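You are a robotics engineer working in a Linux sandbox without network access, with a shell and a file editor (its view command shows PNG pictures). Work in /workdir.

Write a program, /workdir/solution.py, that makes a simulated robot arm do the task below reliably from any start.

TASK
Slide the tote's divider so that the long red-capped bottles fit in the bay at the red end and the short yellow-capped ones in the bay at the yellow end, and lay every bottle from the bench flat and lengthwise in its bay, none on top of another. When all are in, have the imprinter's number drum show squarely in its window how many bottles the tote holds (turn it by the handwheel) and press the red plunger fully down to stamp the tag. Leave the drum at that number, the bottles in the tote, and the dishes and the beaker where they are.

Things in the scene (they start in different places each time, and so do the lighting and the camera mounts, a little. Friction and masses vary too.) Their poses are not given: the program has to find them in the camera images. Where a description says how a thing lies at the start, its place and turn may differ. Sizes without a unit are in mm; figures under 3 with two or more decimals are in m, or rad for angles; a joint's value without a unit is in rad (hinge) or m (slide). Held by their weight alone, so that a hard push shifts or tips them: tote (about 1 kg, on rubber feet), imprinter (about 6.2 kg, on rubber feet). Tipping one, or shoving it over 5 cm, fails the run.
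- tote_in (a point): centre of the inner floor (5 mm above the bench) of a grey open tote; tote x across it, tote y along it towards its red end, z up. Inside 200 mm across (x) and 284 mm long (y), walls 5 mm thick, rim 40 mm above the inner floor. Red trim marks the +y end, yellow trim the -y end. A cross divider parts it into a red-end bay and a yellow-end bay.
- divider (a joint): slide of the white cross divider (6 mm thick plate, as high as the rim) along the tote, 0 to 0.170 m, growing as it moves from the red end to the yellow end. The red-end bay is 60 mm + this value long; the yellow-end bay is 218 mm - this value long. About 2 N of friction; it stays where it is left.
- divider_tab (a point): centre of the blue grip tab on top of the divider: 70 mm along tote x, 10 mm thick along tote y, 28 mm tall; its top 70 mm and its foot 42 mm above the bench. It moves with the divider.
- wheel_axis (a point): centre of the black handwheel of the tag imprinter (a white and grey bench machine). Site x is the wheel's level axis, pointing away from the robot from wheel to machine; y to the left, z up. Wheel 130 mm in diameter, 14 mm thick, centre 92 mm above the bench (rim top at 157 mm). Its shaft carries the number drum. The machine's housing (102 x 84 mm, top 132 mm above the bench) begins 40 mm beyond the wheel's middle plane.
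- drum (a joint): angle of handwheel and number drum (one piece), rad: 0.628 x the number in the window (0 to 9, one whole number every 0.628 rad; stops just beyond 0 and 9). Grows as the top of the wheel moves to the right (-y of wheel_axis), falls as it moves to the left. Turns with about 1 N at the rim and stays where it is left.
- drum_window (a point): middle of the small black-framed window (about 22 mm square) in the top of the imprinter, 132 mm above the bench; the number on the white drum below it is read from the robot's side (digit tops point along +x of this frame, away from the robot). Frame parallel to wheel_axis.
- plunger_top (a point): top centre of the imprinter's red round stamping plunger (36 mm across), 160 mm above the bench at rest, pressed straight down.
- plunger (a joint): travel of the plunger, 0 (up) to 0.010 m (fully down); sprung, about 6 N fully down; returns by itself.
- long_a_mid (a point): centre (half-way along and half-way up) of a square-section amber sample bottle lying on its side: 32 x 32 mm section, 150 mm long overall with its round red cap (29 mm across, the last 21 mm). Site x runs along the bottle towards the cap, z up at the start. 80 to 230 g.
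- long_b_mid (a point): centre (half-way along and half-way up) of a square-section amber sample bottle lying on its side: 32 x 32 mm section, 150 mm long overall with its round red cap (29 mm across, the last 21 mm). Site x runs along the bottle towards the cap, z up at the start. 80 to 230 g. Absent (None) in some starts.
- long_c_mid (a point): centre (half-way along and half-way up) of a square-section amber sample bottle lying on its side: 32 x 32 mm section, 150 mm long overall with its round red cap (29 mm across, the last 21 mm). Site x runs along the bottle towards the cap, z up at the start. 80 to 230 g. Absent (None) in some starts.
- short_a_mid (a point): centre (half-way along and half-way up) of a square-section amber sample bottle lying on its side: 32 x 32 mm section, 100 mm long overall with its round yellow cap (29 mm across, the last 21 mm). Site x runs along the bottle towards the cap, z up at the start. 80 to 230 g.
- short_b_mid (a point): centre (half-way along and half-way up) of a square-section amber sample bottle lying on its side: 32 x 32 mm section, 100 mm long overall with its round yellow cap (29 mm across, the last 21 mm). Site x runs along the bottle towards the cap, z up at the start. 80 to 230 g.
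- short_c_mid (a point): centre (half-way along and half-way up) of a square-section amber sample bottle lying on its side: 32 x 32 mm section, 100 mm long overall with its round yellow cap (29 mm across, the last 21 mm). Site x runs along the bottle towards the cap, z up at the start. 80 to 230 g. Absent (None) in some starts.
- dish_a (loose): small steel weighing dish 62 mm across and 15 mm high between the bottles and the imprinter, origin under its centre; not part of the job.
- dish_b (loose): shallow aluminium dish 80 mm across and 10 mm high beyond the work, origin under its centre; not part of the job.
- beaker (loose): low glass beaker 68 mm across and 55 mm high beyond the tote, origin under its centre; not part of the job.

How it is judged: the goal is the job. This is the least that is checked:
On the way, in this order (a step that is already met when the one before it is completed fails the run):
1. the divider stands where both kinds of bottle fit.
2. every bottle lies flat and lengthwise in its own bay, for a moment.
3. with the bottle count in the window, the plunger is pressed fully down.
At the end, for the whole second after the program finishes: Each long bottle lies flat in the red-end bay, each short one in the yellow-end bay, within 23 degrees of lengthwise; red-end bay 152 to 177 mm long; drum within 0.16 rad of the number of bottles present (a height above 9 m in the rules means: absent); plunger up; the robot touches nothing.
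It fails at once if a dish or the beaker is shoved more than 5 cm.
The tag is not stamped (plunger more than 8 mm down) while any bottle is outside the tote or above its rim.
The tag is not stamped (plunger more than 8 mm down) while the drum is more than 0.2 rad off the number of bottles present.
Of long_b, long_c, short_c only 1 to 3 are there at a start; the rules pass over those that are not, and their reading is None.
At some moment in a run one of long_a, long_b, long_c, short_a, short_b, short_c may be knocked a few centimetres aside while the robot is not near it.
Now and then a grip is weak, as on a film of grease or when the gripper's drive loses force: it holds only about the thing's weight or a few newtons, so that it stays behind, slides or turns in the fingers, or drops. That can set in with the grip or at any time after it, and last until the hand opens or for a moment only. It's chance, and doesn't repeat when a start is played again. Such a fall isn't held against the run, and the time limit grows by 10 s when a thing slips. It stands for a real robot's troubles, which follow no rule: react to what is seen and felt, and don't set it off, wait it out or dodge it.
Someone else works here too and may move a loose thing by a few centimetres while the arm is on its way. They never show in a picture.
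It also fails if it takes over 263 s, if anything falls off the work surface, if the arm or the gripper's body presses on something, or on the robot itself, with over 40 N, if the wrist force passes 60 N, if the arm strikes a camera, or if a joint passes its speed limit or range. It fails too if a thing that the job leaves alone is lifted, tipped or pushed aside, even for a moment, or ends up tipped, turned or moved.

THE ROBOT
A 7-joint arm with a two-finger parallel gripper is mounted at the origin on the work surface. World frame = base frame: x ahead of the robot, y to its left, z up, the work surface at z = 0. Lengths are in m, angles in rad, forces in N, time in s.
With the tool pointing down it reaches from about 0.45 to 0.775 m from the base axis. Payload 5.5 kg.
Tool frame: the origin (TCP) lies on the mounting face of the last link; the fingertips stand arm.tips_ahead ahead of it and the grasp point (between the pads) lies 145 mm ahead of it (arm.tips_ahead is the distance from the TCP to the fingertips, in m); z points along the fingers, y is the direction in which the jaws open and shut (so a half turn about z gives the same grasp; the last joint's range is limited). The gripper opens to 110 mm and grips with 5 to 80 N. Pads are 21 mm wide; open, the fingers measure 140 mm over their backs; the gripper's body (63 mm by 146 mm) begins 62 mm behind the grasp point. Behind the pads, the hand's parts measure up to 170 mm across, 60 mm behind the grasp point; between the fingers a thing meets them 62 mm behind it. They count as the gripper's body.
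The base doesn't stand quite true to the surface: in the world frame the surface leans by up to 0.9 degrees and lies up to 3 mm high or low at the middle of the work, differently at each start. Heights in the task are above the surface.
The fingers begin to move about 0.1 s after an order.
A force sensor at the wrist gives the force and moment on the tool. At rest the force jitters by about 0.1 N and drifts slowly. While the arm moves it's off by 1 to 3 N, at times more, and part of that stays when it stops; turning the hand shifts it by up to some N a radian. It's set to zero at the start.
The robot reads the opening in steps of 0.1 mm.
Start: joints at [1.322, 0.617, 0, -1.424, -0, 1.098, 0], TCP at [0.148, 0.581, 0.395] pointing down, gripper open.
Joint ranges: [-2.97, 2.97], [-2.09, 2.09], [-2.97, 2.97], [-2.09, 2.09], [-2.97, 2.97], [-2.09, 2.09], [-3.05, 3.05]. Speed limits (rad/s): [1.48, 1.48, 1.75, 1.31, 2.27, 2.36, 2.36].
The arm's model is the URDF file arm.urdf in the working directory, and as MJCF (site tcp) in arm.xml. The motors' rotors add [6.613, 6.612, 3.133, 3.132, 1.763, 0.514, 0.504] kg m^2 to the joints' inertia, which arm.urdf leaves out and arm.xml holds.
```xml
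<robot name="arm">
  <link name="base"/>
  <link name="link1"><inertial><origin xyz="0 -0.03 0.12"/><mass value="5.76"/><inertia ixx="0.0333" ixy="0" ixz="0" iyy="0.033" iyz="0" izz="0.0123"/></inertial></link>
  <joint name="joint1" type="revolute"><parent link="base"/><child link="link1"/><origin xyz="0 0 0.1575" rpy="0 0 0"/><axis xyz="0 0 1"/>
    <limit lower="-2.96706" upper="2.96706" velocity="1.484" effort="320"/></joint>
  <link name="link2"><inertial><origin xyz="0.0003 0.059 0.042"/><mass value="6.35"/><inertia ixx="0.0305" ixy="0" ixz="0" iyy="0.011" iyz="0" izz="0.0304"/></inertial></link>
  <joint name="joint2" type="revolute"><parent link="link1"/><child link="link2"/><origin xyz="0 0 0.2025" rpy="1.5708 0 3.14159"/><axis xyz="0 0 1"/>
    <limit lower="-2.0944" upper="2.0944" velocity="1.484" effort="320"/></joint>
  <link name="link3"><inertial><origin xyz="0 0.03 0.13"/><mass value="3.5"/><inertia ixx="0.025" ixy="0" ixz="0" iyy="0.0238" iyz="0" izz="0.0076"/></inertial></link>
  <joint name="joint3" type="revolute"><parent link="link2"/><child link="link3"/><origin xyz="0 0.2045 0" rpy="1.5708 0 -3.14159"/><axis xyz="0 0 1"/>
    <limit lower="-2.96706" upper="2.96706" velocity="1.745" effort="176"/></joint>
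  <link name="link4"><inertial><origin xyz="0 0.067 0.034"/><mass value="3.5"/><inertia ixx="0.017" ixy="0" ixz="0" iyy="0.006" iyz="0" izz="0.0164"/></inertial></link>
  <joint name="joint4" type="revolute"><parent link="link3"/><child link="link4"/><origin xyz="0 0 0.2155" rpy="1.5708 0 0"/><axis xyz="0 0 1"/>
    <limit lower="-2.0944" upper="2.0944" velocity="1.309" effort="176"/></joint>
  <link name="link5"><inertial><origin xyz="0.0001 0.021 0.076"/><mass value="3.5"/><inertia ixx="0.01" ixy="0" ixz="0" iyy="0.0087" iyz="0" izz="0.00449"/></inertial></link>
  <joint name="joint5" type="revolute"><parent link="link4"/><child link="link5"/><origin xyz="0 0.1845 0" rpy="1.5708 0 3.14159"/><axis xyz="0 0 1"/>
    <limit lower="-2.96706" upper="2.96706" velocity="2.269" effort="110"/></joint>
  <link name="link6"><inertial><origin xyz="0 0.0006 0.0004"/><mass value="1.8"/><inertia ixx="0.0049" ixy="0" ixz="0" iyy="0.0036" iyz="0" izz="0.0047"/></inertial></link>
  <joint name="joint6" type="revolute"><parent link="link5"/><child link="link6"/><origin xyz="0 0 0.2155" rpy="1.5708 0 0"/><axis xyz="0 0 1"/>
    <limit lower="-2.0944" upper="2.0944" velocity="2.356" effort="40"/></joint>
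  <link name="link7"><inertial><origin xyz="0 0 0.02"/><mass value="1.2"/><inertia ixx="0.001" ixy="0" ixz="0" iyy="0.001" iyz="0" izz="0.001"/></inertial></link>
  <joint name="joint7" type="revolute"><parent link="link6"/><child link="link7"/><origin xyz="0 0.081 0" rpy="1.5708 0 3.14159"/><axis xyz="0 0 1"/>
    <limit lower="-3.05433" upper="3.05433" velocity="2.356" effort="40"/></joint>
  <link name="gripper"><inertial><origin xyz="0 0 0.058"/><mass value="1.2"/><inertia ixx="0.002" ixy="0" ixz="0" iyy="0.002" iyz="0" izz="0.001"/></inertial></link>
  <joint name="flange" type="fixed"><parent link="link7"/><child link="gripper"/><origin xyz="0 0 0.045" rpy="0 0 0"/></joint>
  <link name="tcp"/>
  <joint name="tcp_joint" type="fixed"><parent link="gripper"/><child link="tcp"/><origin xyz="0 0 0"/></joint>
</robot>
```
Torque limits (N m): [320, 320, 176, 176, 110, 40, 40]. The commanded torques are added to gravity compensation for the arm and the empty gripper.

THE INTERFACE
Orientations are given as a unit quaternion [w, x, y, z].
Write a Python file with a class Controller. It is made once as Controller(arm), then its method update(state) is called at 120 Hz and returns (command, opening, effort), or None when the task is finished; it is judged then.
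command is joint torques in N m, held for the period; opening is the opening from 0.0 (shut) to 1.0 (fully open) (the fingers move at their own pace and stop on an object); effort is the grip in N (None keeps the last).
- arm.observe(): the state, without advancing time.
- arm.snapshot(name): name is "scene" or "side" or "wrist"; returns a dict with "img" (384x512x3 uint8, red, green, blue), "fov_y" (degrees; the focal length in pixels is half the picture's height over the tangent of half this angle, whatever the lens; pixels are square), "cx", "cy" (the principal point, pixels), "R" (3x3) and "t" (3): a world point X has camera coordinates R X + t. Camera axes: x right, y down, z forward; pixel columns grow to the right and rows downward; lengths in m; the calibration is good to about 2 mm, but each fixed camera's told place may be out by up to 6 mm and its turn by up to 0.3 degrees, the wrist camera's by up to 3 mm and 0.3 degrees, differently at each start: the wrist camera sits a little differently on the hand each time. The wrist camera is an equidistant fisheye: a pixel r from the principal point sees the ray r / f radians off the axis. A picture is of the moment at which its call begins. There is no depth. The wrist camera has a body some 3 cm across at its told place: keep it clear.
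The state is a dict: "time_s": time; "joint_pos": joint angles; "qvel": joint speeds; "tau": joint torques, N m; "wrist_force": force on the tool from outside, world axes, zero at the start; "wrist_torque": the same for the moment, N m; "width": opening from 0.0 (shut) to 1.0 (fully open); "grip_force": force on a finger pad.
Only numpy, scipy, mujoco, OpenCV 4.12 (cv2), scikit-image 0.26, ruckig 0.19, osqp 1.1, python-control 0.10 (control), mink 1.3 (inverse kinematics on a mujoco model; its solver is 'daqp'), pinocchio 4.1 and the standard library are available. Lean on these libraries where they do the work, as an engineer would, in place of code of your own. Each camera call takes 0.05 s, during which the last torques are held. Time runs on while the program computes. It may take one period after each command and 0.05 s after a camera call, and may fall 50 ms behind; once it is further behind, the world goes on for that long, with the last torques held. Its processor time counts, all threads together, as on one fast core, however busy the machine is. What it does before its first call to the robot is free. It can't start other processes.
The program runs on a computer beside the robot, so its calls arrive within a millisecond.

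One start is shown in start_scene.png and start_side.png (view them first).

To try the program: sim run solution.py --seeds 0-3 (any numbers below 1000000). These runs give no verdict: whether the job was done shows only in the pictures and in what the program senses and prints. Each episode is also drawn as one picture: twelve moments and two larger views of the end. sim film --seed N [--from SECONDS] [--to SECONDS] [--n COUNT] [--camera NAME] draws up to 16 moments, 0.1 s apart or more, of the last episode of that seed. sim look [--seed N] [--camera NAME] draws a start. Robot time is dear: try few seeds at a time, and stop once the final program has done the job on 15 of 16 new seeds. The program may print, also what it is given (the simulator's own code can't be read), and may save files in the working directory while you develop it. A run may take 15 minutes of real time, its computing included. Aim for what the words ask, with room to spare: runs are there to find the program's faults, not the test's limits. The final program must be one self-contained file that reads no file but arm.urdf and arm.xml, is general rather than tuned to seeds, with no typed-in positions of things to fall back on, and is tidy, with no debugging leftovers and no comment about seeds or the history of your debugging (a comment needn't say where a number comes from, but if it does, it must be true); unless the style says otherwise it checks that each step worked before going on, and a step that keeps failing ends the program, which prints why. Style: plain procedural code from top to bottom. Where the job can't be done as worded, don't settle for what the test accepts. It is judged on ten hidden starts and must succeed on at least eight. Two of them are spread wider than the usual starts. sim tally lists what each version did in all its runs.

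```bash
cd /workdir; ls -la; cat arm.xml; sim --help; nproc; python -V
```

View /workdir/start_scene.png

View /workdir/start_side.png

```text
total 544
drwxr-xr-x  3 agent agent   4096 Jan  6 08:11 .
drwxr-xr-x 23 root  root    4096 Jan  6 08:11 ..
-rw-r--r--  1 agent agent   3282 Jan  1  1970 arm.urdf
-rw-r--r--  1 agent agent   2236 Jan  1  1970 arm.xml
drwxr-xr-x  2 agent agent   4096 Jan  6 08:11 pics
-rw-r--r--  1 agent agent 268239 Jan  1  1970 start_scene.png
-rw-r--r--  1 agent agent 263276 Jan  1  1970 start_side.png
<mujoco model="arm">
  <compiler angle="radian" eulerseq="XYZ"/>
  <worldbody>
    <body name="link1" pos="0 0 0.1575" euler="0 0 0">
      <joint name="joint1" axis="0 0 1" range="-2.96706 2.96706" armature="6.61"/>
      <inertial pos="0 -0.03 0.12" mass="5.76" fullinertia="0.0333 0.033 0.0123 0 0 0"/>
      <body name="link2" pos="0 0 0.2025" euler="1.5708 0 3.14159">
        <joint name="joint2" axis="0 0 1" range="-2.0944 2.0944" armature="6.61"/>
        <inertial pos="0.0003 0.059 0.042" mass="6.35" fullinertia="0.0305 0.011 0.0304 0 0 0"/>
        <body name="link3" pos="0 0.2045 0" euler="1.5708 0 -3.14159">
          <joint name="joint3" axis="0 0 1" range="-2.96706 2.96706" armature="3.13"/>
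          <inertial pos="0 0.03 0.13" mass="3.5" fullinertia="0.025 0.0238 0.0076 0 0 0"/>
          <body name="link4" pos="0 0 0.2155" euler="1.5708 0 0">
            <joint name="joint4" axis="0 0 1" range="-2.0944 2.0944" armature="3.13"/>
            <inertial pos="0 0.067 0.034" mass="3.5" fullinertia="0.017 0.006 0.0164 0 0 0"/>
            <body name="link5" pos="0 0.1845 0" euler="1.5708 0 3.14159">
              <joint name="joint5" axis="0 0 1" range="-2.96706 2.96706" armature="1.76"/>
              <inertial pos="0.0001 0.021 0.076" mass="3.5" fullinertia="0.01 0.0087 0.00449 0 0 0"/>
              <body name="link6" pos="0 0 0.2155" euler="1.5708 0 0">
                <joint name="joint6" axis="0 0 1" range="-2.0944 2.0944" armature="0.514"/>
                <inertial pos="0 0.0006 0.0004" mass="1.8" fullinertia="0.0049 0.0036 0.0047 0 0 0"/>
                <body name="link7" pos="0 0.081 0" euler="1.5708 0 3.14159">
                  <joint name="joint7" axis="0 0 1" range="-3.05433 3.05433" armature="0.504"/>
                  <inertial pos="0 0 0.02" mass="1.2" fullinertia="0.001 0.001 0.001 0 0 0"/>
                  <body name="gripper" pos="0 0 0.045" euler="0 0 0">
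                    <inertial pos="0 0 0.058" mass="1.2" diaginertia="0.002 0.002 0.001"/>
                    <site name="tcp" pos="0 0 0"/>
                  </body>
                </body>
              </body>
            </body>
          </body>
        </body>
      </body>
    </body>
  </worldbody>
</mujoco>usage: sim [-h] {run,look,film,tally} ...

positional arguments:
  {run,look,film,tally}

options:
  -h, --help            show this help message and exit
4
Python 3.13.15
```

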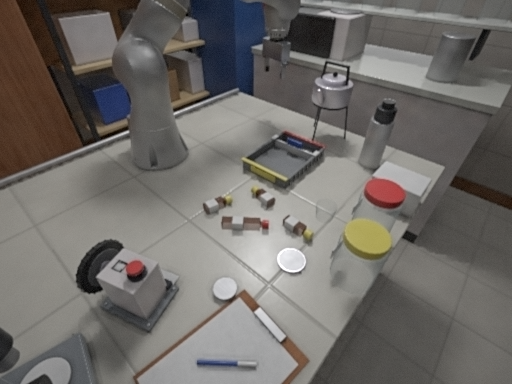

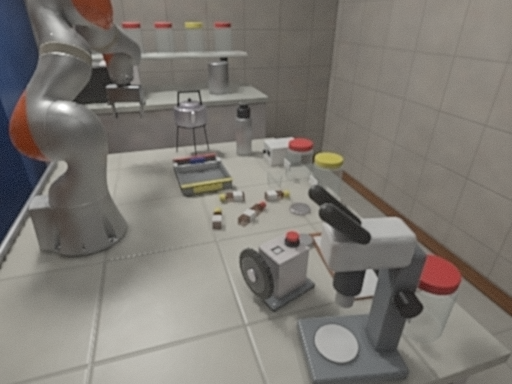

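```bash
cd /workdir; for c in run look film tally; do sim $c --help; done; ls pics; sim look --seed 1; sim look --seed 2 --camera wrist; sim look --seed 3 --camera side; ls pics
```

```text
usage: sim run [-h] [--seeds SEEDS] [--film] program

positional arguments:
  program

options:
  -h, --help     show this help message and exit
  --seeds SEEDS
  --film
usage: sim look [-h] [--seed SEED] [--camera CAMERA]

options:
  -h, --help       show this help message and exit
  --seed SEED
  --camera CAMERA
usage: sim film [-h] [--seed SEED] [--from START] [--to STOP] [--n N]
                [--camera CAMERA]

options:
  -h, --help       show this help message and exit
  --seed SEED
  --from START
  --to STOP
  --n N
  --camera CAMERA
usage: sim tally [-h] [program]

positional arguments:
  program

options:
  -h, --help  show this help message and exit
picture: /workdir/pics/look_1.png
picture: /workdir/pics/look_2.png
picture: /workdir/pics/look_3.png
look_1.png
look_2.png
look_3.png
```

View /workdir/pics/look_1.png

View /workdir/pics/look_2.png

View /workdir/pics/look_3.png

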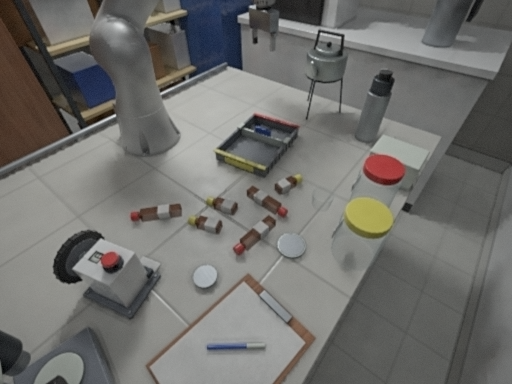

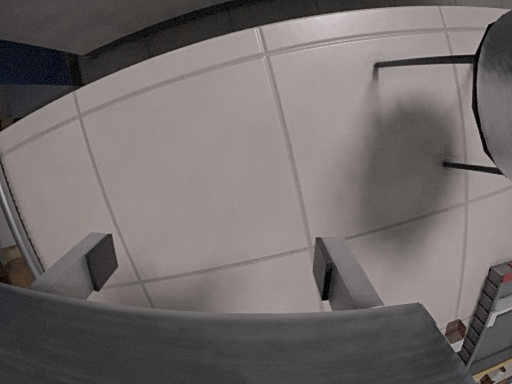

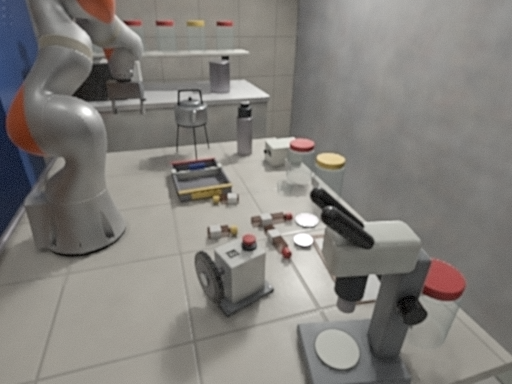

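```bash
mkdir -p /workdir/dev/data; cd /workdir; cat > dev/p0.py <<'E'
import numpy as np, mujoco, pickle
class Controller:
    def __init__(s, arm):
        print([a for a in dir(arm) if not a.startswith('_')], arm.tips_ahead)
        st=arm.observe(); print(st)
        m=mujoco.MjModel.from_xml_path('arm.xml'); d=mujoco.MjData(m); d.qpos[:]=st['joint_pos']; mujoco.mj_forward(m,d)
        p=d.site_xpos[0]; R=d.site_xmat[0].reshape(3,3); print(p,R)
        for n in ['scene','side','wrist']:
            c=arm.snapshot(n); print(n,{k:v for k,v in c.items() if k!='img'}); C=-np.array(c['R']).T@c['t']; print('pos',C)
        print('in tool',R.T@(C-p), R.T@np.array(c['R']).T)
        import os,sys; print(os.getcwd(), sys.argv)
    def update(s,st): return None
E
sim run dev/p0.py --seeds 0
```

```text
seed 0: ran (1.45 s)
  peaks (forces smoothed over 0.04 s; joint_speed as a share of its limit): {'wrist_N': 0.46, 'joint_speed': 0.01}
  printed:
    ['Unreachable', 'observe', 'snapshot', 'tips_ahead'] 0.1575
    {'time_s': 0.0, 'joint_pos': array([ 1.32199833e+00,  6.17865583e-01,  1.59395114e-05, -1.42481800e+00,
            1.88157659e-05,  1.09828883e+00,  5.97734006e-06]), 'qvel': array([-2.75691672e-03, -1.14242393e-03, -2.27219730e-03, -8.68655630e-05,
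            1.29557208e-03,  4.21970262e-03,  4.17548906e-04]), 'tau': array([-1.73855588e-01, -6.04947280e+01, -5.68056188e-01,  2.45821799e+01,
           -6.42901141e-01,  2.67168096e-02,  1.65496886e-02]), 'wrist_force': array([0., 0., 0.]), 'wrist_torque': array([-0.00220638, -0.00142717, -0.00331875]), 'grip_force': 0.0, 'width': 0.9996923076923077}
    [0.14765299 0.58120459 0.39452005] [[-2.46240963e-01 -9.69208632e-01  1.24958659e-04]
     [-9.69208443e-01  2.46240993e-01  6.05459952e-04]
     [-6.17586956e-04  2.79780548e-05 -9.99999809e-01]]
    scene {'fov_y': 69.96463358942319, 'cx': 253.25928844133577, 'cy': 190.10058807496137, 'R': array([[ 0.75000294,  0.66136739,  0.00942144],
           [ 0.45635303, -0.50709719, -0.73115959],
           [-0.47878753,  0.55267135, -0.6821414 ]]), 't': array([-0.39946685, -0.20237922,  1.19322578])}
    pos [ 0.9632593  -0.49789329  0.66974074]
    side {'fov_y': 61.627117877001474, 'cx': 251.778070618162, 'cy': 186.00202045844983, 'R': array([[ 0.94309389, -0.33213302, -0.01617337],
           [-0.1677329 , -0.43315521, -0.88557452],
           [ 0.28712296,  0.83789273, -0.46421567]]), 't': array([-0.56177135,  0.18194318,  1.0802999 ])}
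    pos [ 0.25014208 -1.01294861  0.65353065]
    wrist {'fov_y': 65.70646984690485, 'cx': 255.36701619363768, 'cy': 193.497544156056, 'R': array([[ 9.69101773e-01, -2.46660971e-01, -3.43888165e-04],
           [-2.36718354e-01, -9.30428448e-01,  2.79762976e-01],
           [-6.93265707e-02, -2.71037392e-01, -9.60069039e-01]]), 't': array([-0.02383453,  0.54067628,  0.54860467])}
    pos [0.18911897 0.64587392 0.37542896]
    in tool [-0.0728769  -0.02426548  0.01913542] [[ 4.33553858e-04  9.59896086e-01  2.80355696e-01]
     [-9.99999856e-01  3.27674503e-04  4.24533277e-04]
     [ 3.15642417e-04 -2.80355840e-01  9.59896090e-01]]
    /workdir ['-c', '4', 'dev/p0.py']
1 run
```

```bash
cd /workdir; cat > dev/motion.py <<'E'
import numpy as np, mujoco, pickle, time, os
from scipy.spatial.transform import Rotation
DT=1/120; GRASP=0.145; MAX_OPENING=0.110
SPEED_LIMIT=np.array([1.48,1.48,1.75,1.31,2.27,2.36,2.36])
class Robot:
    def __init__(s,arm):
        s.arm=arm; s.model=mujoco.MjModel.from_xml_path('arm.xml'); s.model.opt.gravity[:]=0; s.data=mujoco.MjData(s.model)
        s.state=arm.observe(); s.q=np.array(s.state['joint_pos']); s.bias=np.zeros(7); s.opening=0.11; s.effort=20.; s.log=[]
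def fk(r,q):
    r.data.qpos[:]=q; mujoco.mj_kinematics(r.model,r.data)
    R=r.data.site_xmat[0].reshape(3,3).copy()
    return r.data.site_xpos[0]+GRASP*R[:,2],R
def jac(r,p):
    mujoco.mj_comPos(r.model,r.data); J=np.zeros((6,7)); mujoco.mj_jac(r.model,r.data,J[:3],J[3:],p,r.model.nbody-1); return J
FREE=[0,1,3,4,5,6]
def ik(r,p,R,q):
    q=q.copy()
    for _ in range(40):
        p0,R0=fk(r,q); e=np.r_[p-p0,Rotation.from_matrix(R@R0.T).as_rotvec()]
        if np.abs(e).max()<1e-6: break
        J=jac(r,p0)[:,FREE]; d=np.linalg.solve(J.T@J+1e-5*np.eye(6),J.T@e); q[FREE]+=d*min(1,0.4/np.abs(d).max())
    return q
def down(yaw):
    c,s=np.cos(yaw),np.sin(yaw); return np.array([[-c,-s,0],[-s,c,0],[0,0,-1.]])
def servo(r,q,qd,qdd):
    st=r.state; r.q=q; e=q-st['joint_pos']; d=r.data
    d.qpos[:]=st['joint_pos']; d.qvel[:]=qd; mujoco.mj_forward(r.model,d)
    M=np.zeros((7,7)); mujoco.mj_fullM(r.model,d,M) if FULL2 else mujoco.mj_fullM(r.model,M,d.qM)
    r.bias+=M@(3000*e)*DT
    tau=M@(qdd+900*e+55*(qd-st['qvel']))+d.qfrc_bias+r.bias
    r.log.append(np.r_[st['time_s'],q,st['joint_pos'],qd,st['qvel'],tau,r.bias,st['wrist_force'],st['width'],st['grip_force']])
    yield tau
FULL2=not hasattr(mujoco.MjData(mujoco.MjModel.from_xml_path('arm.xml')),'qM')
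def wait(r,T):
    for _ in range(int(T/DT)): yield from servo(r,r.q,np.zeros(7),np.zeros(7))
def movej(r,q1):
    q0=r.q.copy(); D=q1-q0; T=max(0.4,(1.875*np.abs(D)/(0.6*SPEED_LIMIT)).max(),np.sqrt(5.8*np.abs(D).max()/3))
    t0=r.state['time_s']
    while True:
        u=min(1,(r.state['time_s']-t0)/T)
        yield from servo(r,q0+D*(10*u**3-15*u**4+6*u**5),D*30*u**2*(1-u)**2/T,D*60*u*(1-u)*(1-2*u)/T**2)
        if u>=1: return
def snap(r,name):
    yield r.bias.copy()
    p,R=fk(r,r.state['joint_pos']); c=r.arm.snapshot(name); c['tool']=(p,R); c['name']=name; c['w']=r.state['width']
    yield r.bias.copy()
    return c
class Controller:
    def __init__(s,arm): s.r=Robot(arm); s.g=job(s.r)
    def update(s,st):
        s.r.state=st; tau=next(s.g,None)
        return None if tau is None else (tau,s.r.opening/MAX_OPENING,s.r.effort)
E
cat dev/motion.py > dev/p1.py; cat >> dev/p1.py <<'E'
def job(r):
    out=[]
    for n in ['scene','side','wrist']: out.append((yield from snap(r,n)))
    for az in [0.6,0.3,0,-0.3,-0.6,-0.85]:
        q=ik(r,np.array([0.58*np.cos(az),0.58*np.sin(az),0.30]),down(az),r.q)
        yield from movej(r,q); yield from wait(r,0.3)
        out.append((yield from snap(r,'wrist')))
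    key='%.4f'%out[0]['fov_y']; print(key)
    pickle.dump((out,np.array(r.log)),open('dev/data/s_%s.pkl'%key,'wb'))
E
python -c "import mujoco;print(mujoco.__version__)"; sim run dev/p1.py --seeds 0-3
```

```text
3.10.0
seed 0: stopped at 0.20 s: the program stopped with an error, or used up its computing time (0.2 s)
  peaks (forces smoothed over 0.04 s; joint_speed as a share of its limit): {'wrist_N': 0.03, 'joint_speed': 0.0}
  printed:
    Traceback (most recent call last):
      File "/workdir/dev/p1.py", line 51, in update
        s.r.state=st; tau=next(s.g,None)
                          ~~~~^^^^^^^^^^
      File "/workdir/dev/p1.py", line 58, in job
        yield from movej(r,q); yield from wait(r,0.3)
        ^^^^^^^^^^^^^^^^^^^^^
      File "/workdir/dev/p1.py", line 41, in movej
        yield from servo(r,q0+D*(10*u**3-15*u**4+6*u**5),D*30*u**2*(1-u)**2/T,D*60*u*(1-u)*(1-2*u)/T**2)
      File "/workdir/dev/p1.py", line 28, in servo
        M=np.zeros((7,7)); mujoco.mj_fullM(r.model,d,M) if FULL2 else mujoco.mj_fullM(r.model,M,d.qM)
                                                                      ~~~~~~~~~~~~~~~^^^^^^^^^^^^^^^^
    TypeError: mj_fullM(): incompatible function arguments. The following argument types are supported:
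        1. (m: mujoco._structs.MjModel, d: mujoco._structs.MjData, dst: typing.Annotated[numpy.typing.NDArray[numpy.float64], "[m, n]", "flags.writeable", "flags.c_contiguous"]) -> None
    
    Invoked with: <mujoco._structs.MjModel object at 0x7ff284b8c870>, array([[0., 0., 0., 0., 0., 0., 0.],
           [0., 0., 0., 0., 0., 0., 0.],
           [0., 0., 0., 0., 0., 0., 0.],
           [0., 0., 0., 0., 0., 0., 0.],
           [0., 0., 0., 0., 0., 0., 0.],
           [0., 0., 0., 0., 0., 0., 0.],
           [0., 0., 0., 0., 0., 0., 0.]]), array([ 9.46881882e+00,  1.03002644e+01,  1.19486506e-02,  4.26020092e+00,
            4.93153085e-02,  1.65605715e+00,  4.26580806e+00, -3.91554026e-03,
           -1.19123627e+00,  1.21733012e-02,  1.81537497e+00, -1.88563268e-02,
            1.50980626e-01,  2.33002375e-02,  1.77745352e-01,  5.74569048e-01,
           -3.75353572e-07, -1.23027281e-01,  2.03290619e-06,  5.62794357e-03,
            2.76976487e-06,  5.06000000e-01, -7.34641020e-09,  9.10262438e-04,
           -2.91723891e-08, -1.62948394e-03,  5.30870081e-08, -1.99999960e-03])
seed 1: stopped at 0.20 s: the program stopped with an error, or used up its computing time (0.2 s)
  peaks (forces smoothed over 0.04 s; joint_speed as a share of its limit): {'wrist_N': 0.02, 'joint_speed': 0.0}
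  printed:
    Traceback (most recent call last):
      File "/workdir/dev/p1.py", line 51, in update
        s.r.state=st; tau=next(s.g,None)
                          ~~~~^^^^^^^^^^
      File "/workdir/dev/p1.py", line 58, in job
        yield from movej(r,q); yield from wait(r,0.3)
        ^^^^^^^^^^^^^^^^^^^^^
      File "/workdir/dev/p1.py", line 41, in movej
        yield from servo(r,q0+D*(10*u**3-15*u**4+6*u**5),D*30*u**2*(1-u)**2/T,D*60*u*(1-u)*(1-2*u)/T**2)
      File "/workdir/dev/p1.py", line 28, in servo
        M=np.zeros((7,7)); mujoco.mj_fullM(r.model,d,M) if FULL2 else mujoco.mj_fullM(r.model,M,d.qM)
                                                                      ~~~~~~~~~~~~~~~^^^^^^^^^^^^^^^^
    TypeError: mj_fullM(): incompatible function arguments. The following argument types are supported:
        1. (m: mujoco._structs.MjModel, d: mujoco._structs.MjData, dst: typing.Annotated[numpy.typing.NDArray[numpy.float64], "[m, n]", "flags.writeable", "flags.c_contiguous"]) -> None
    
    Invoked with: <mujoco._structs.MjModel object at 0x7f6e20f711b0>, array([[0., 0., 0., 0., 0., 0., 0.],
           [0., 0., 0., 0., 0., 0., 0.],
           [0., 0., 0., 0., 0., 0., 0.],
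           [0., 0., 0., 0., 0., 0., 0.],
           [0., 0., 0., 0., 0., 0., 0.],
           [0., 0., 0., 0., 0., 0., 0.],
           [0., 0., 0., 0., 0., 0., 0.]]), array([ 9.46879773e+00,  1.03002499e+01,  1.19466807e-02,  4.26020072e+00,
            4.93088256e-02,  1.65605185e+00,  4.26580778e+00, -3.91538446e-03,
           -1.19122892e+00,  1.21698896e-02,  1.81537502e+00, -1.88563704e-02,
            1.50980472e-01,  2.32996421e-02,  1.77744861e-01,  5.74569048e-01,
           -3.75353223e-07, -1.23027139e-01,  1.99621129e-06,  5.62723179e-03,
            2.74162221e-06,  5.06000000e-01, -7.34641021e-09,  9.10260364e-04,
           -2.86354774e-08, -1.62949184e-03,  5.83697331e-08, -1.99999960e-03])
seed 2: stopped at 0.20 s: the program stopped with an error, or used up its computing time (0.2 s)
  peaks (forces smoothed over 0.04 s; joint_speed as a share of its limit): {'wrist_N': 0.02, 'joint_speed': 0.0}
  printed:
    Traceback (most recent call last):
      File "/workdir/dev/p1.py", line 51, in update
        s.r.state=st; tau=next(s.g,None)
                          ~~~~^^^^^^^^^^
      File "/workdir/dev/p1.py", line 58, in job
        yield from movej(r,q); yield from wait(r,0.3)
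        ^^^^^^^^^^^^^^^^^^^^^
      File "/workdir/dev/p1.py", line 41, in movej
        yield from servo(r,q0+D*(10*u**3-15*u**4+6*u**5),D*30*u**2*(1-u)**2/T,D*60*u*(1-u)*(1-2*u)/T**2)
      File "/workdir/dev/p1.py", line 28, in servo
        M=np.zeros((7,7)); mujoco.mj_fullM(r.model,d,M) if FULL2 else mujoco.mj_fullM(r.model,M,d.qM)
                                                                      ~~~~~~~~~~~~~~~^^^^^^^^^^^^^^^^
    TypeError: mj_fullM(): incompatible function arguments. The following argument types are supported:
        1. (m: mujoco._structs.MjModel, d: mujoco._structs.MjData, dst: typing.Annotated[numpy.typing.NDArray[numpy.float64], "[m, n]", "flags.writeable", "flags.c_contiguous"]) -> None
    
    Invoked with: <mujoco._structs.MjModel object at 0x7f60468836b0>, array([[0., 0., 0., 0., 0., 0., 0.],
           [0., 0., 0., 0., 0., 0., 0.],
           [0., 0., 0., 0., 0., 0., 0.],
           [0., 0., 0., 0., 0., 0., 0.],
           [0., 0., 0., 0., 0., 0., 0.],
           [0., 0., 0., 0., 0., 0., 0.],
           [0., 0., 0., 0., 0., 0., 0.]]), array([ 9.46882472e+00,  1.03002708e+01,  1.19496605e-02,  4.26020176e+00,
            4.93188223e-02,  1.65605949e+00,  4.26580886e+00, -3.91551812e-03,
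           -1.19123992e+00,  1.21753126e-02,  1.81537483e+00, -1.88568912e-02,
            1.50980502e-01,  2.33011611e-02,  1.77745265e-01,  5.74569048e-01,
           -3.75354551e-07, -1.23027681e-01,  1.55733573e-06,  5.62878438e-03,
            2.18538262e-06,  5.06000000e-01, -7.34641021e-09,  9.10268270e-04,
           -2.22143133e-08, -1.62947782e-03,  4.33540917e-08, -1.99999959e-03])
seed 3: stopped at 0.20 s: the program stopped with an error, or used up its computing time (0.2 s)
  peaks (forces smoothed over 0.04 s; joint_speed as a share of its limit): {'wrist_N': 0.03, 'joint_speed': 0.0}
  printed:
    Traceback (most recent call last):
      File "/workdir/dev/p1.py", line 51, in update
        s.r.state=st; tau=next(s.g,None)
                          ~~~~^^^^^^^^^^
      File "/workdir/dev/p1.py", line 58, in job
        yield from movej(r,q); yield from wait(r,0.3)
        ^^^^^^^^^^^^^^^^^^^^^
      File "/workdir/dev/p1.py", line 41, in movej
        yield from servo(r,q0+D*(10*u**3-15*u**4+6*u**5),D*30*u**2*(1-u)**2/T,D*60*u*(1-u)*(1-2*u)/T**2)
      File "/workdir/dev/p1.py", line 28, in servo
        M=np.zeros((7,7)); mujoco.mj_fullM(r.model,d,M) if FULL2 else mujoco.mj_fullM(r.model,M,d.qM)
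                                                                      ~~~~~~~~~~~~~~~^^^^^^^^^^^^^^^^
    TypeError: mj_fullM(): incompatible function arguments. The following argument types are supported:
        1. (m: mujoco._structs.MjModel, d: mujoco._structs.MjData, dst: typing.Annotated[numpy.typing.NDArray[numpy.float64], "[m, n]", "flags.writeable", "flags.c_contiguous"]) -> None
    
    Invoked with: <mujoco._structs.MjModel object at 0x7f1f19223e70>, array([[0., 0., 0., 0., 0., 0., 0.],
           [0., 0., 0., 0., 0., 0., 0.],
           [0., 0., 0., 0., 0., 0., 0.],
           [0., 0., 0., 0., 0., 0., 0.],
           [0., 0., 0., 0., 0., 0., 0.],
           [0., 0., 0., 0., 0., 0., 0.],
           [0., 0., 0., 0., 0., 0., 0.]]), array([ 9.46880315e+00,  1.03002621e+01,  1.19522172e-02,  4.26019997e+00,
            4.93260637e-02,  1.65605329e+00,  4.26580722e+00, -3.91546352e-03,
           -1.19123472e+00,  1.21791699e-02,  1.81537513e+00, -1.88568528e-02,
            1.50980674e-01,  2.33015951e-02,  1.77745305e-01,  5.74569048e-01,
           -3.75352544e-07, -1.23026861e-01,  1.58970580e-06,  5.62721575e-03,
            2.20577295e-06,  5.06000000e-01, -7.34641021e-09,  9.10256320e-04,
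           -2.26880856e-08, -1.62948821e-03,  3.71264689e-08, -1.99999960e-03])
4 run
```

```bash
cd /workdir; for f in dev/motion.py dev/p1.py; do sed -i 's/ if FULL2 else mujoco.mj_fullM(r.model,M,d.qM)//; /^FULL2/d' $f; done; sim run dev/p1.py --seeds 0
```

```text
seed 0: ran (9.04 s)
  peaks (forces smoothed over 0.04 s; joint_speed as a share of its limit): {'wrist_N': 4.09, 'joint_speed': 0.6}
  printed:
    69.9646
seed 0 drawn, picture: /workdir/pics/film_6_0.png
1 run
```

```bash
cd /workdir; sim run dev/p1.py --seeds 1-3; cat > dev/v.py <<'E'
import pickle,sys,cv2,numpy as np,glob
out,log=pickle.load(open(sys.argv[1],'rb'))
ims=[c['img'] for c in out[3:]]
cv2.imwrite('pics/t.png',np.vstack([np.hstack(ims[:3]),np.hstack(ims[3:6])])[...,::-1])
e=log[:,1:8]-log[:,8:15]; print(np.abs(e).max(0), e[-1], np.diff(log[:,0]).max()); print(log[-1,29:43]); print(log[-20:,8:15].std(0), log[-20:,22:29].std(0), log[-20:,29:36].std(0))
E
python dev/v.py dev/data/s_69.9646.pkl
```

View /workdir/pics/t.png

View /workdir/pics/film_6_0.png

```text
seed 1: ran (9.04 s)
  peaks (forces smoothed over 0.04 s; joint_speed as a share of its limit): {'wrist_N': 4.09, 'joint_speed': 0.6}
  printed:
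    69.9646
seed 2: ran (9.04 s)
  peaks (forces smoothed over 0.04 s; joint_speed as a share of its limit): {'wrist_N': 4.08, 'joint_speed': 0.6}
  printed:
    69.9646
seed 3: ran (9.04 s)
  peaks (forces smoothed over 0.04 s; joint_speed as a share of its limit): {'wrist_N': 4.09, 'joint_speed': 0.6}; upsets: ['long_a was moved 25 mm at 4.7 s']
  printed:
    69.9646
seed 1 drawn, picture: /workdir/pics/film_9_1.png
seed 2 drawn, picture: /workdir/pics/film_9_2.png
seed 3 drawn, picture: /workdir/pics/film_9_3.png
3 run
[2.57324018e-04 8.14118076e-05 1.67542862e-04 8.25942939e-05
 7.46302735e-05 6.66961826e-05 1.55853920e-04] [ 4.68305238e-05  2.59227720e-05 -3.15825595e-05 -1.44457133e-05
 -3.43022149e-05 -2.20678329e-05 -1.46813984e-05] 0.07500000000000018
[ 1.703567   -0.39662041  0.13705848 -0.39419357  0.08832992  0.05376534
 -0.06733919 -0.27823227 -0.11729097  0.07161963 -0.04042717  0.00756467
  0.00327445 -0.00384156]
[2.97922248e-05 3.40126959e-05 1.24517128e-05 1.06369333e-05
 1.18628096e-05 1.05469358e-05 1.70828883e-05] [0.00224092 0.00152047 0.00130977 0.00129595 0.00193392 0.00123294
 0.00171332] [1.18092245 0.98408632 0.3656402  0.37113725 0.20221927 0.03906036
 0.04941347]
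```

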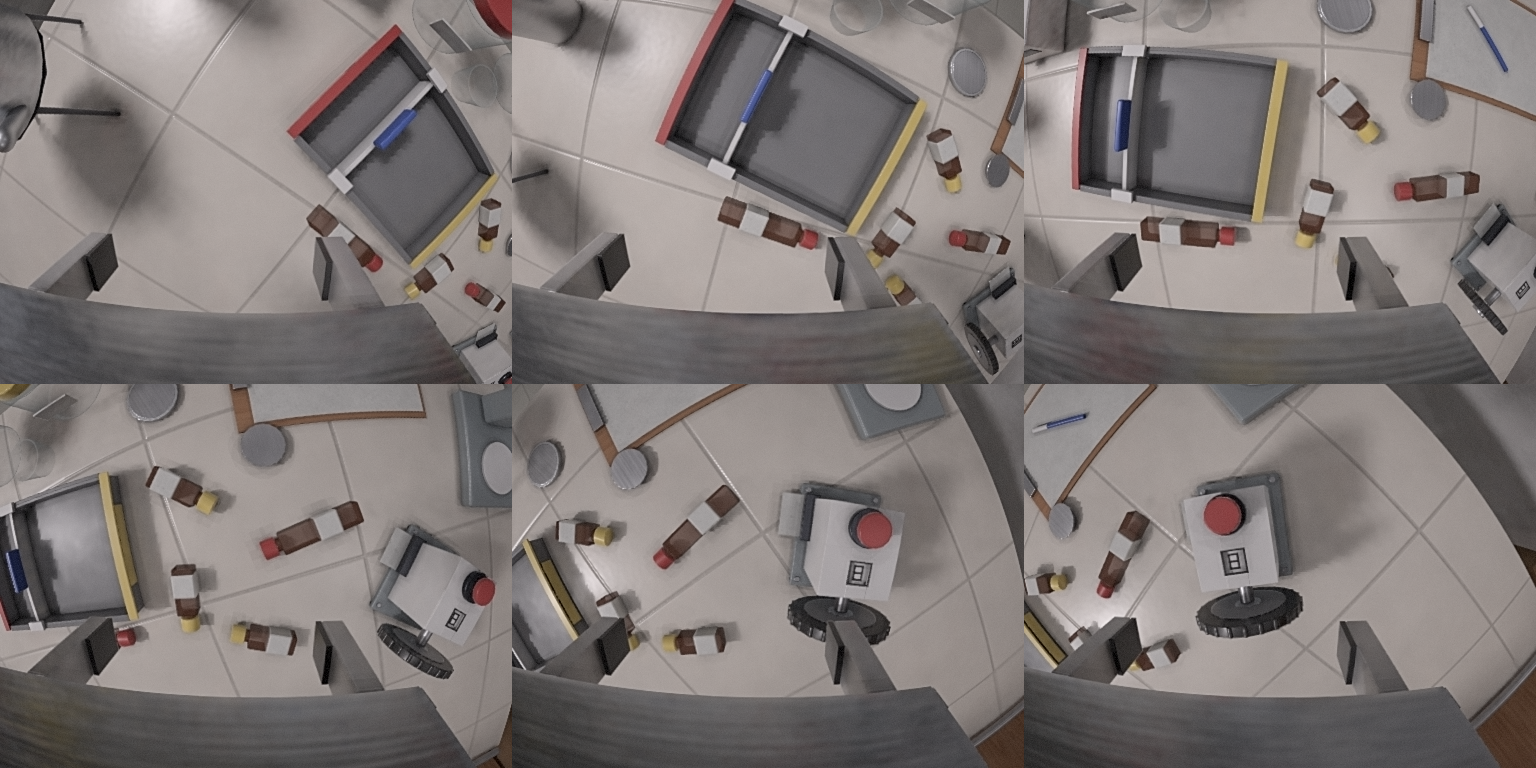

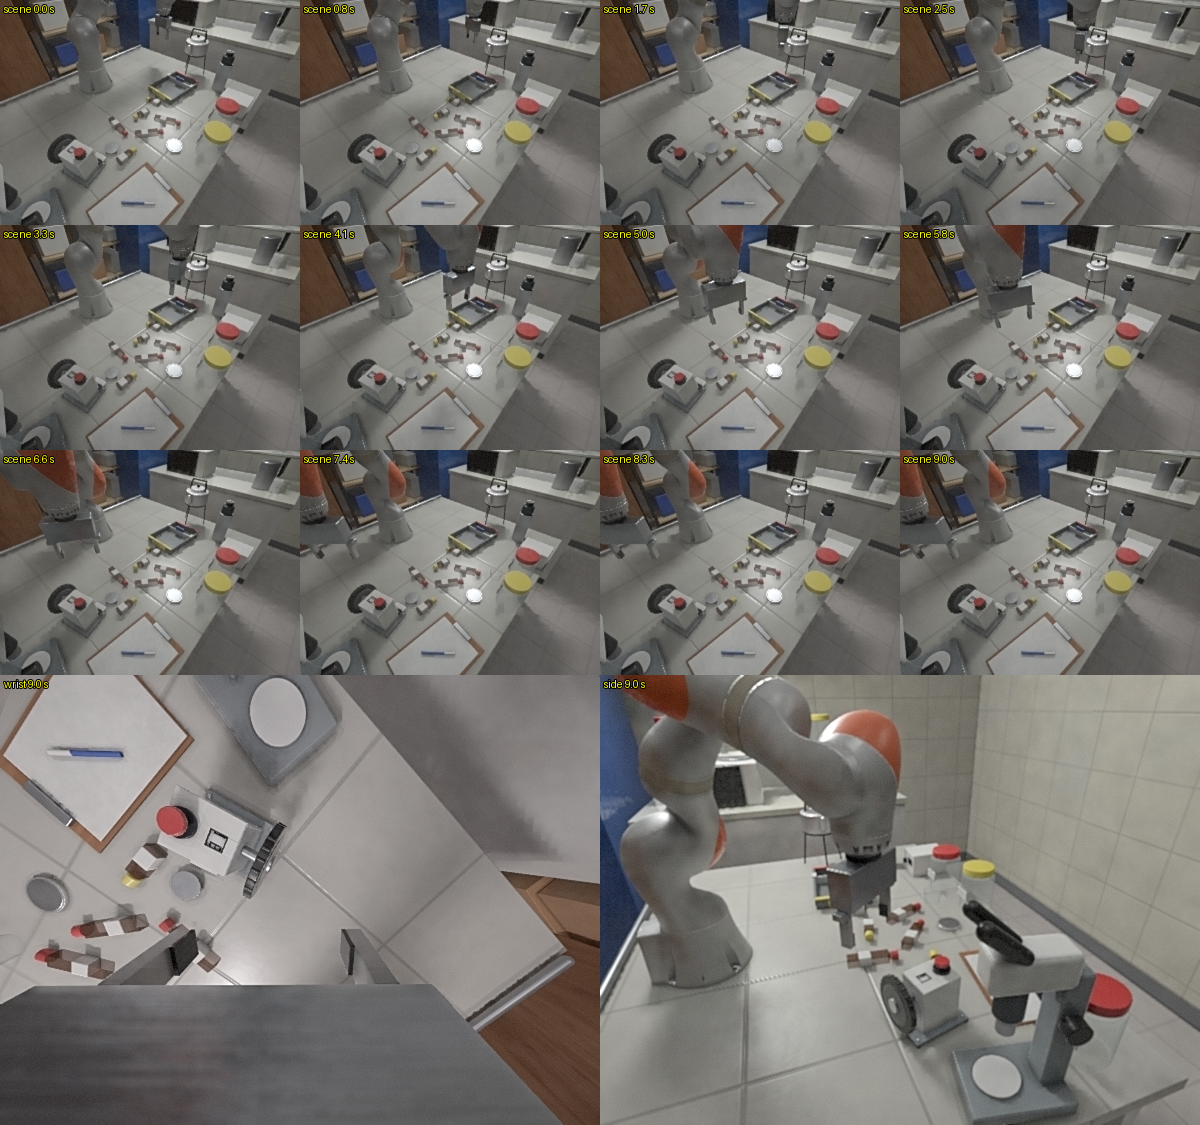

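```bash
cd /workdir; cat > dev/z.py <<'E'
import pickle,sys,cv2,numpy as np,glob
out,log=pickle.load(open(sys.argv[1],'rb'))
a=cv2.resize(out[8]['img'][60:280,130:350],None,fx=4,fy=4,interpolation=cv2.INTER_CUBIC)
b=cv2.resize(out[5]['img'][30:250,30:250],None,fx=4,fy=4,interpolation=cv2.INTER_CUBIC)
c=cv2.resize(out[6]['img'][60:280,130:350],None,fx=4,fy=4,interpolation=cv2.INTER_CUBIC)
d=cv2.resize(out[7]['img'][60:280,220:440],None,fx=4,fy=4,interpolation=cv2.INTER_CUBIC)
cv2.imwrite('pics/t.png',np.vstack([np.hstack([a,b]),np.hstack([c,d])])[...,::-1])
E
python dev/z.py dev/data/s_69.9646.pkl
```

View /workdir/pics/t.png

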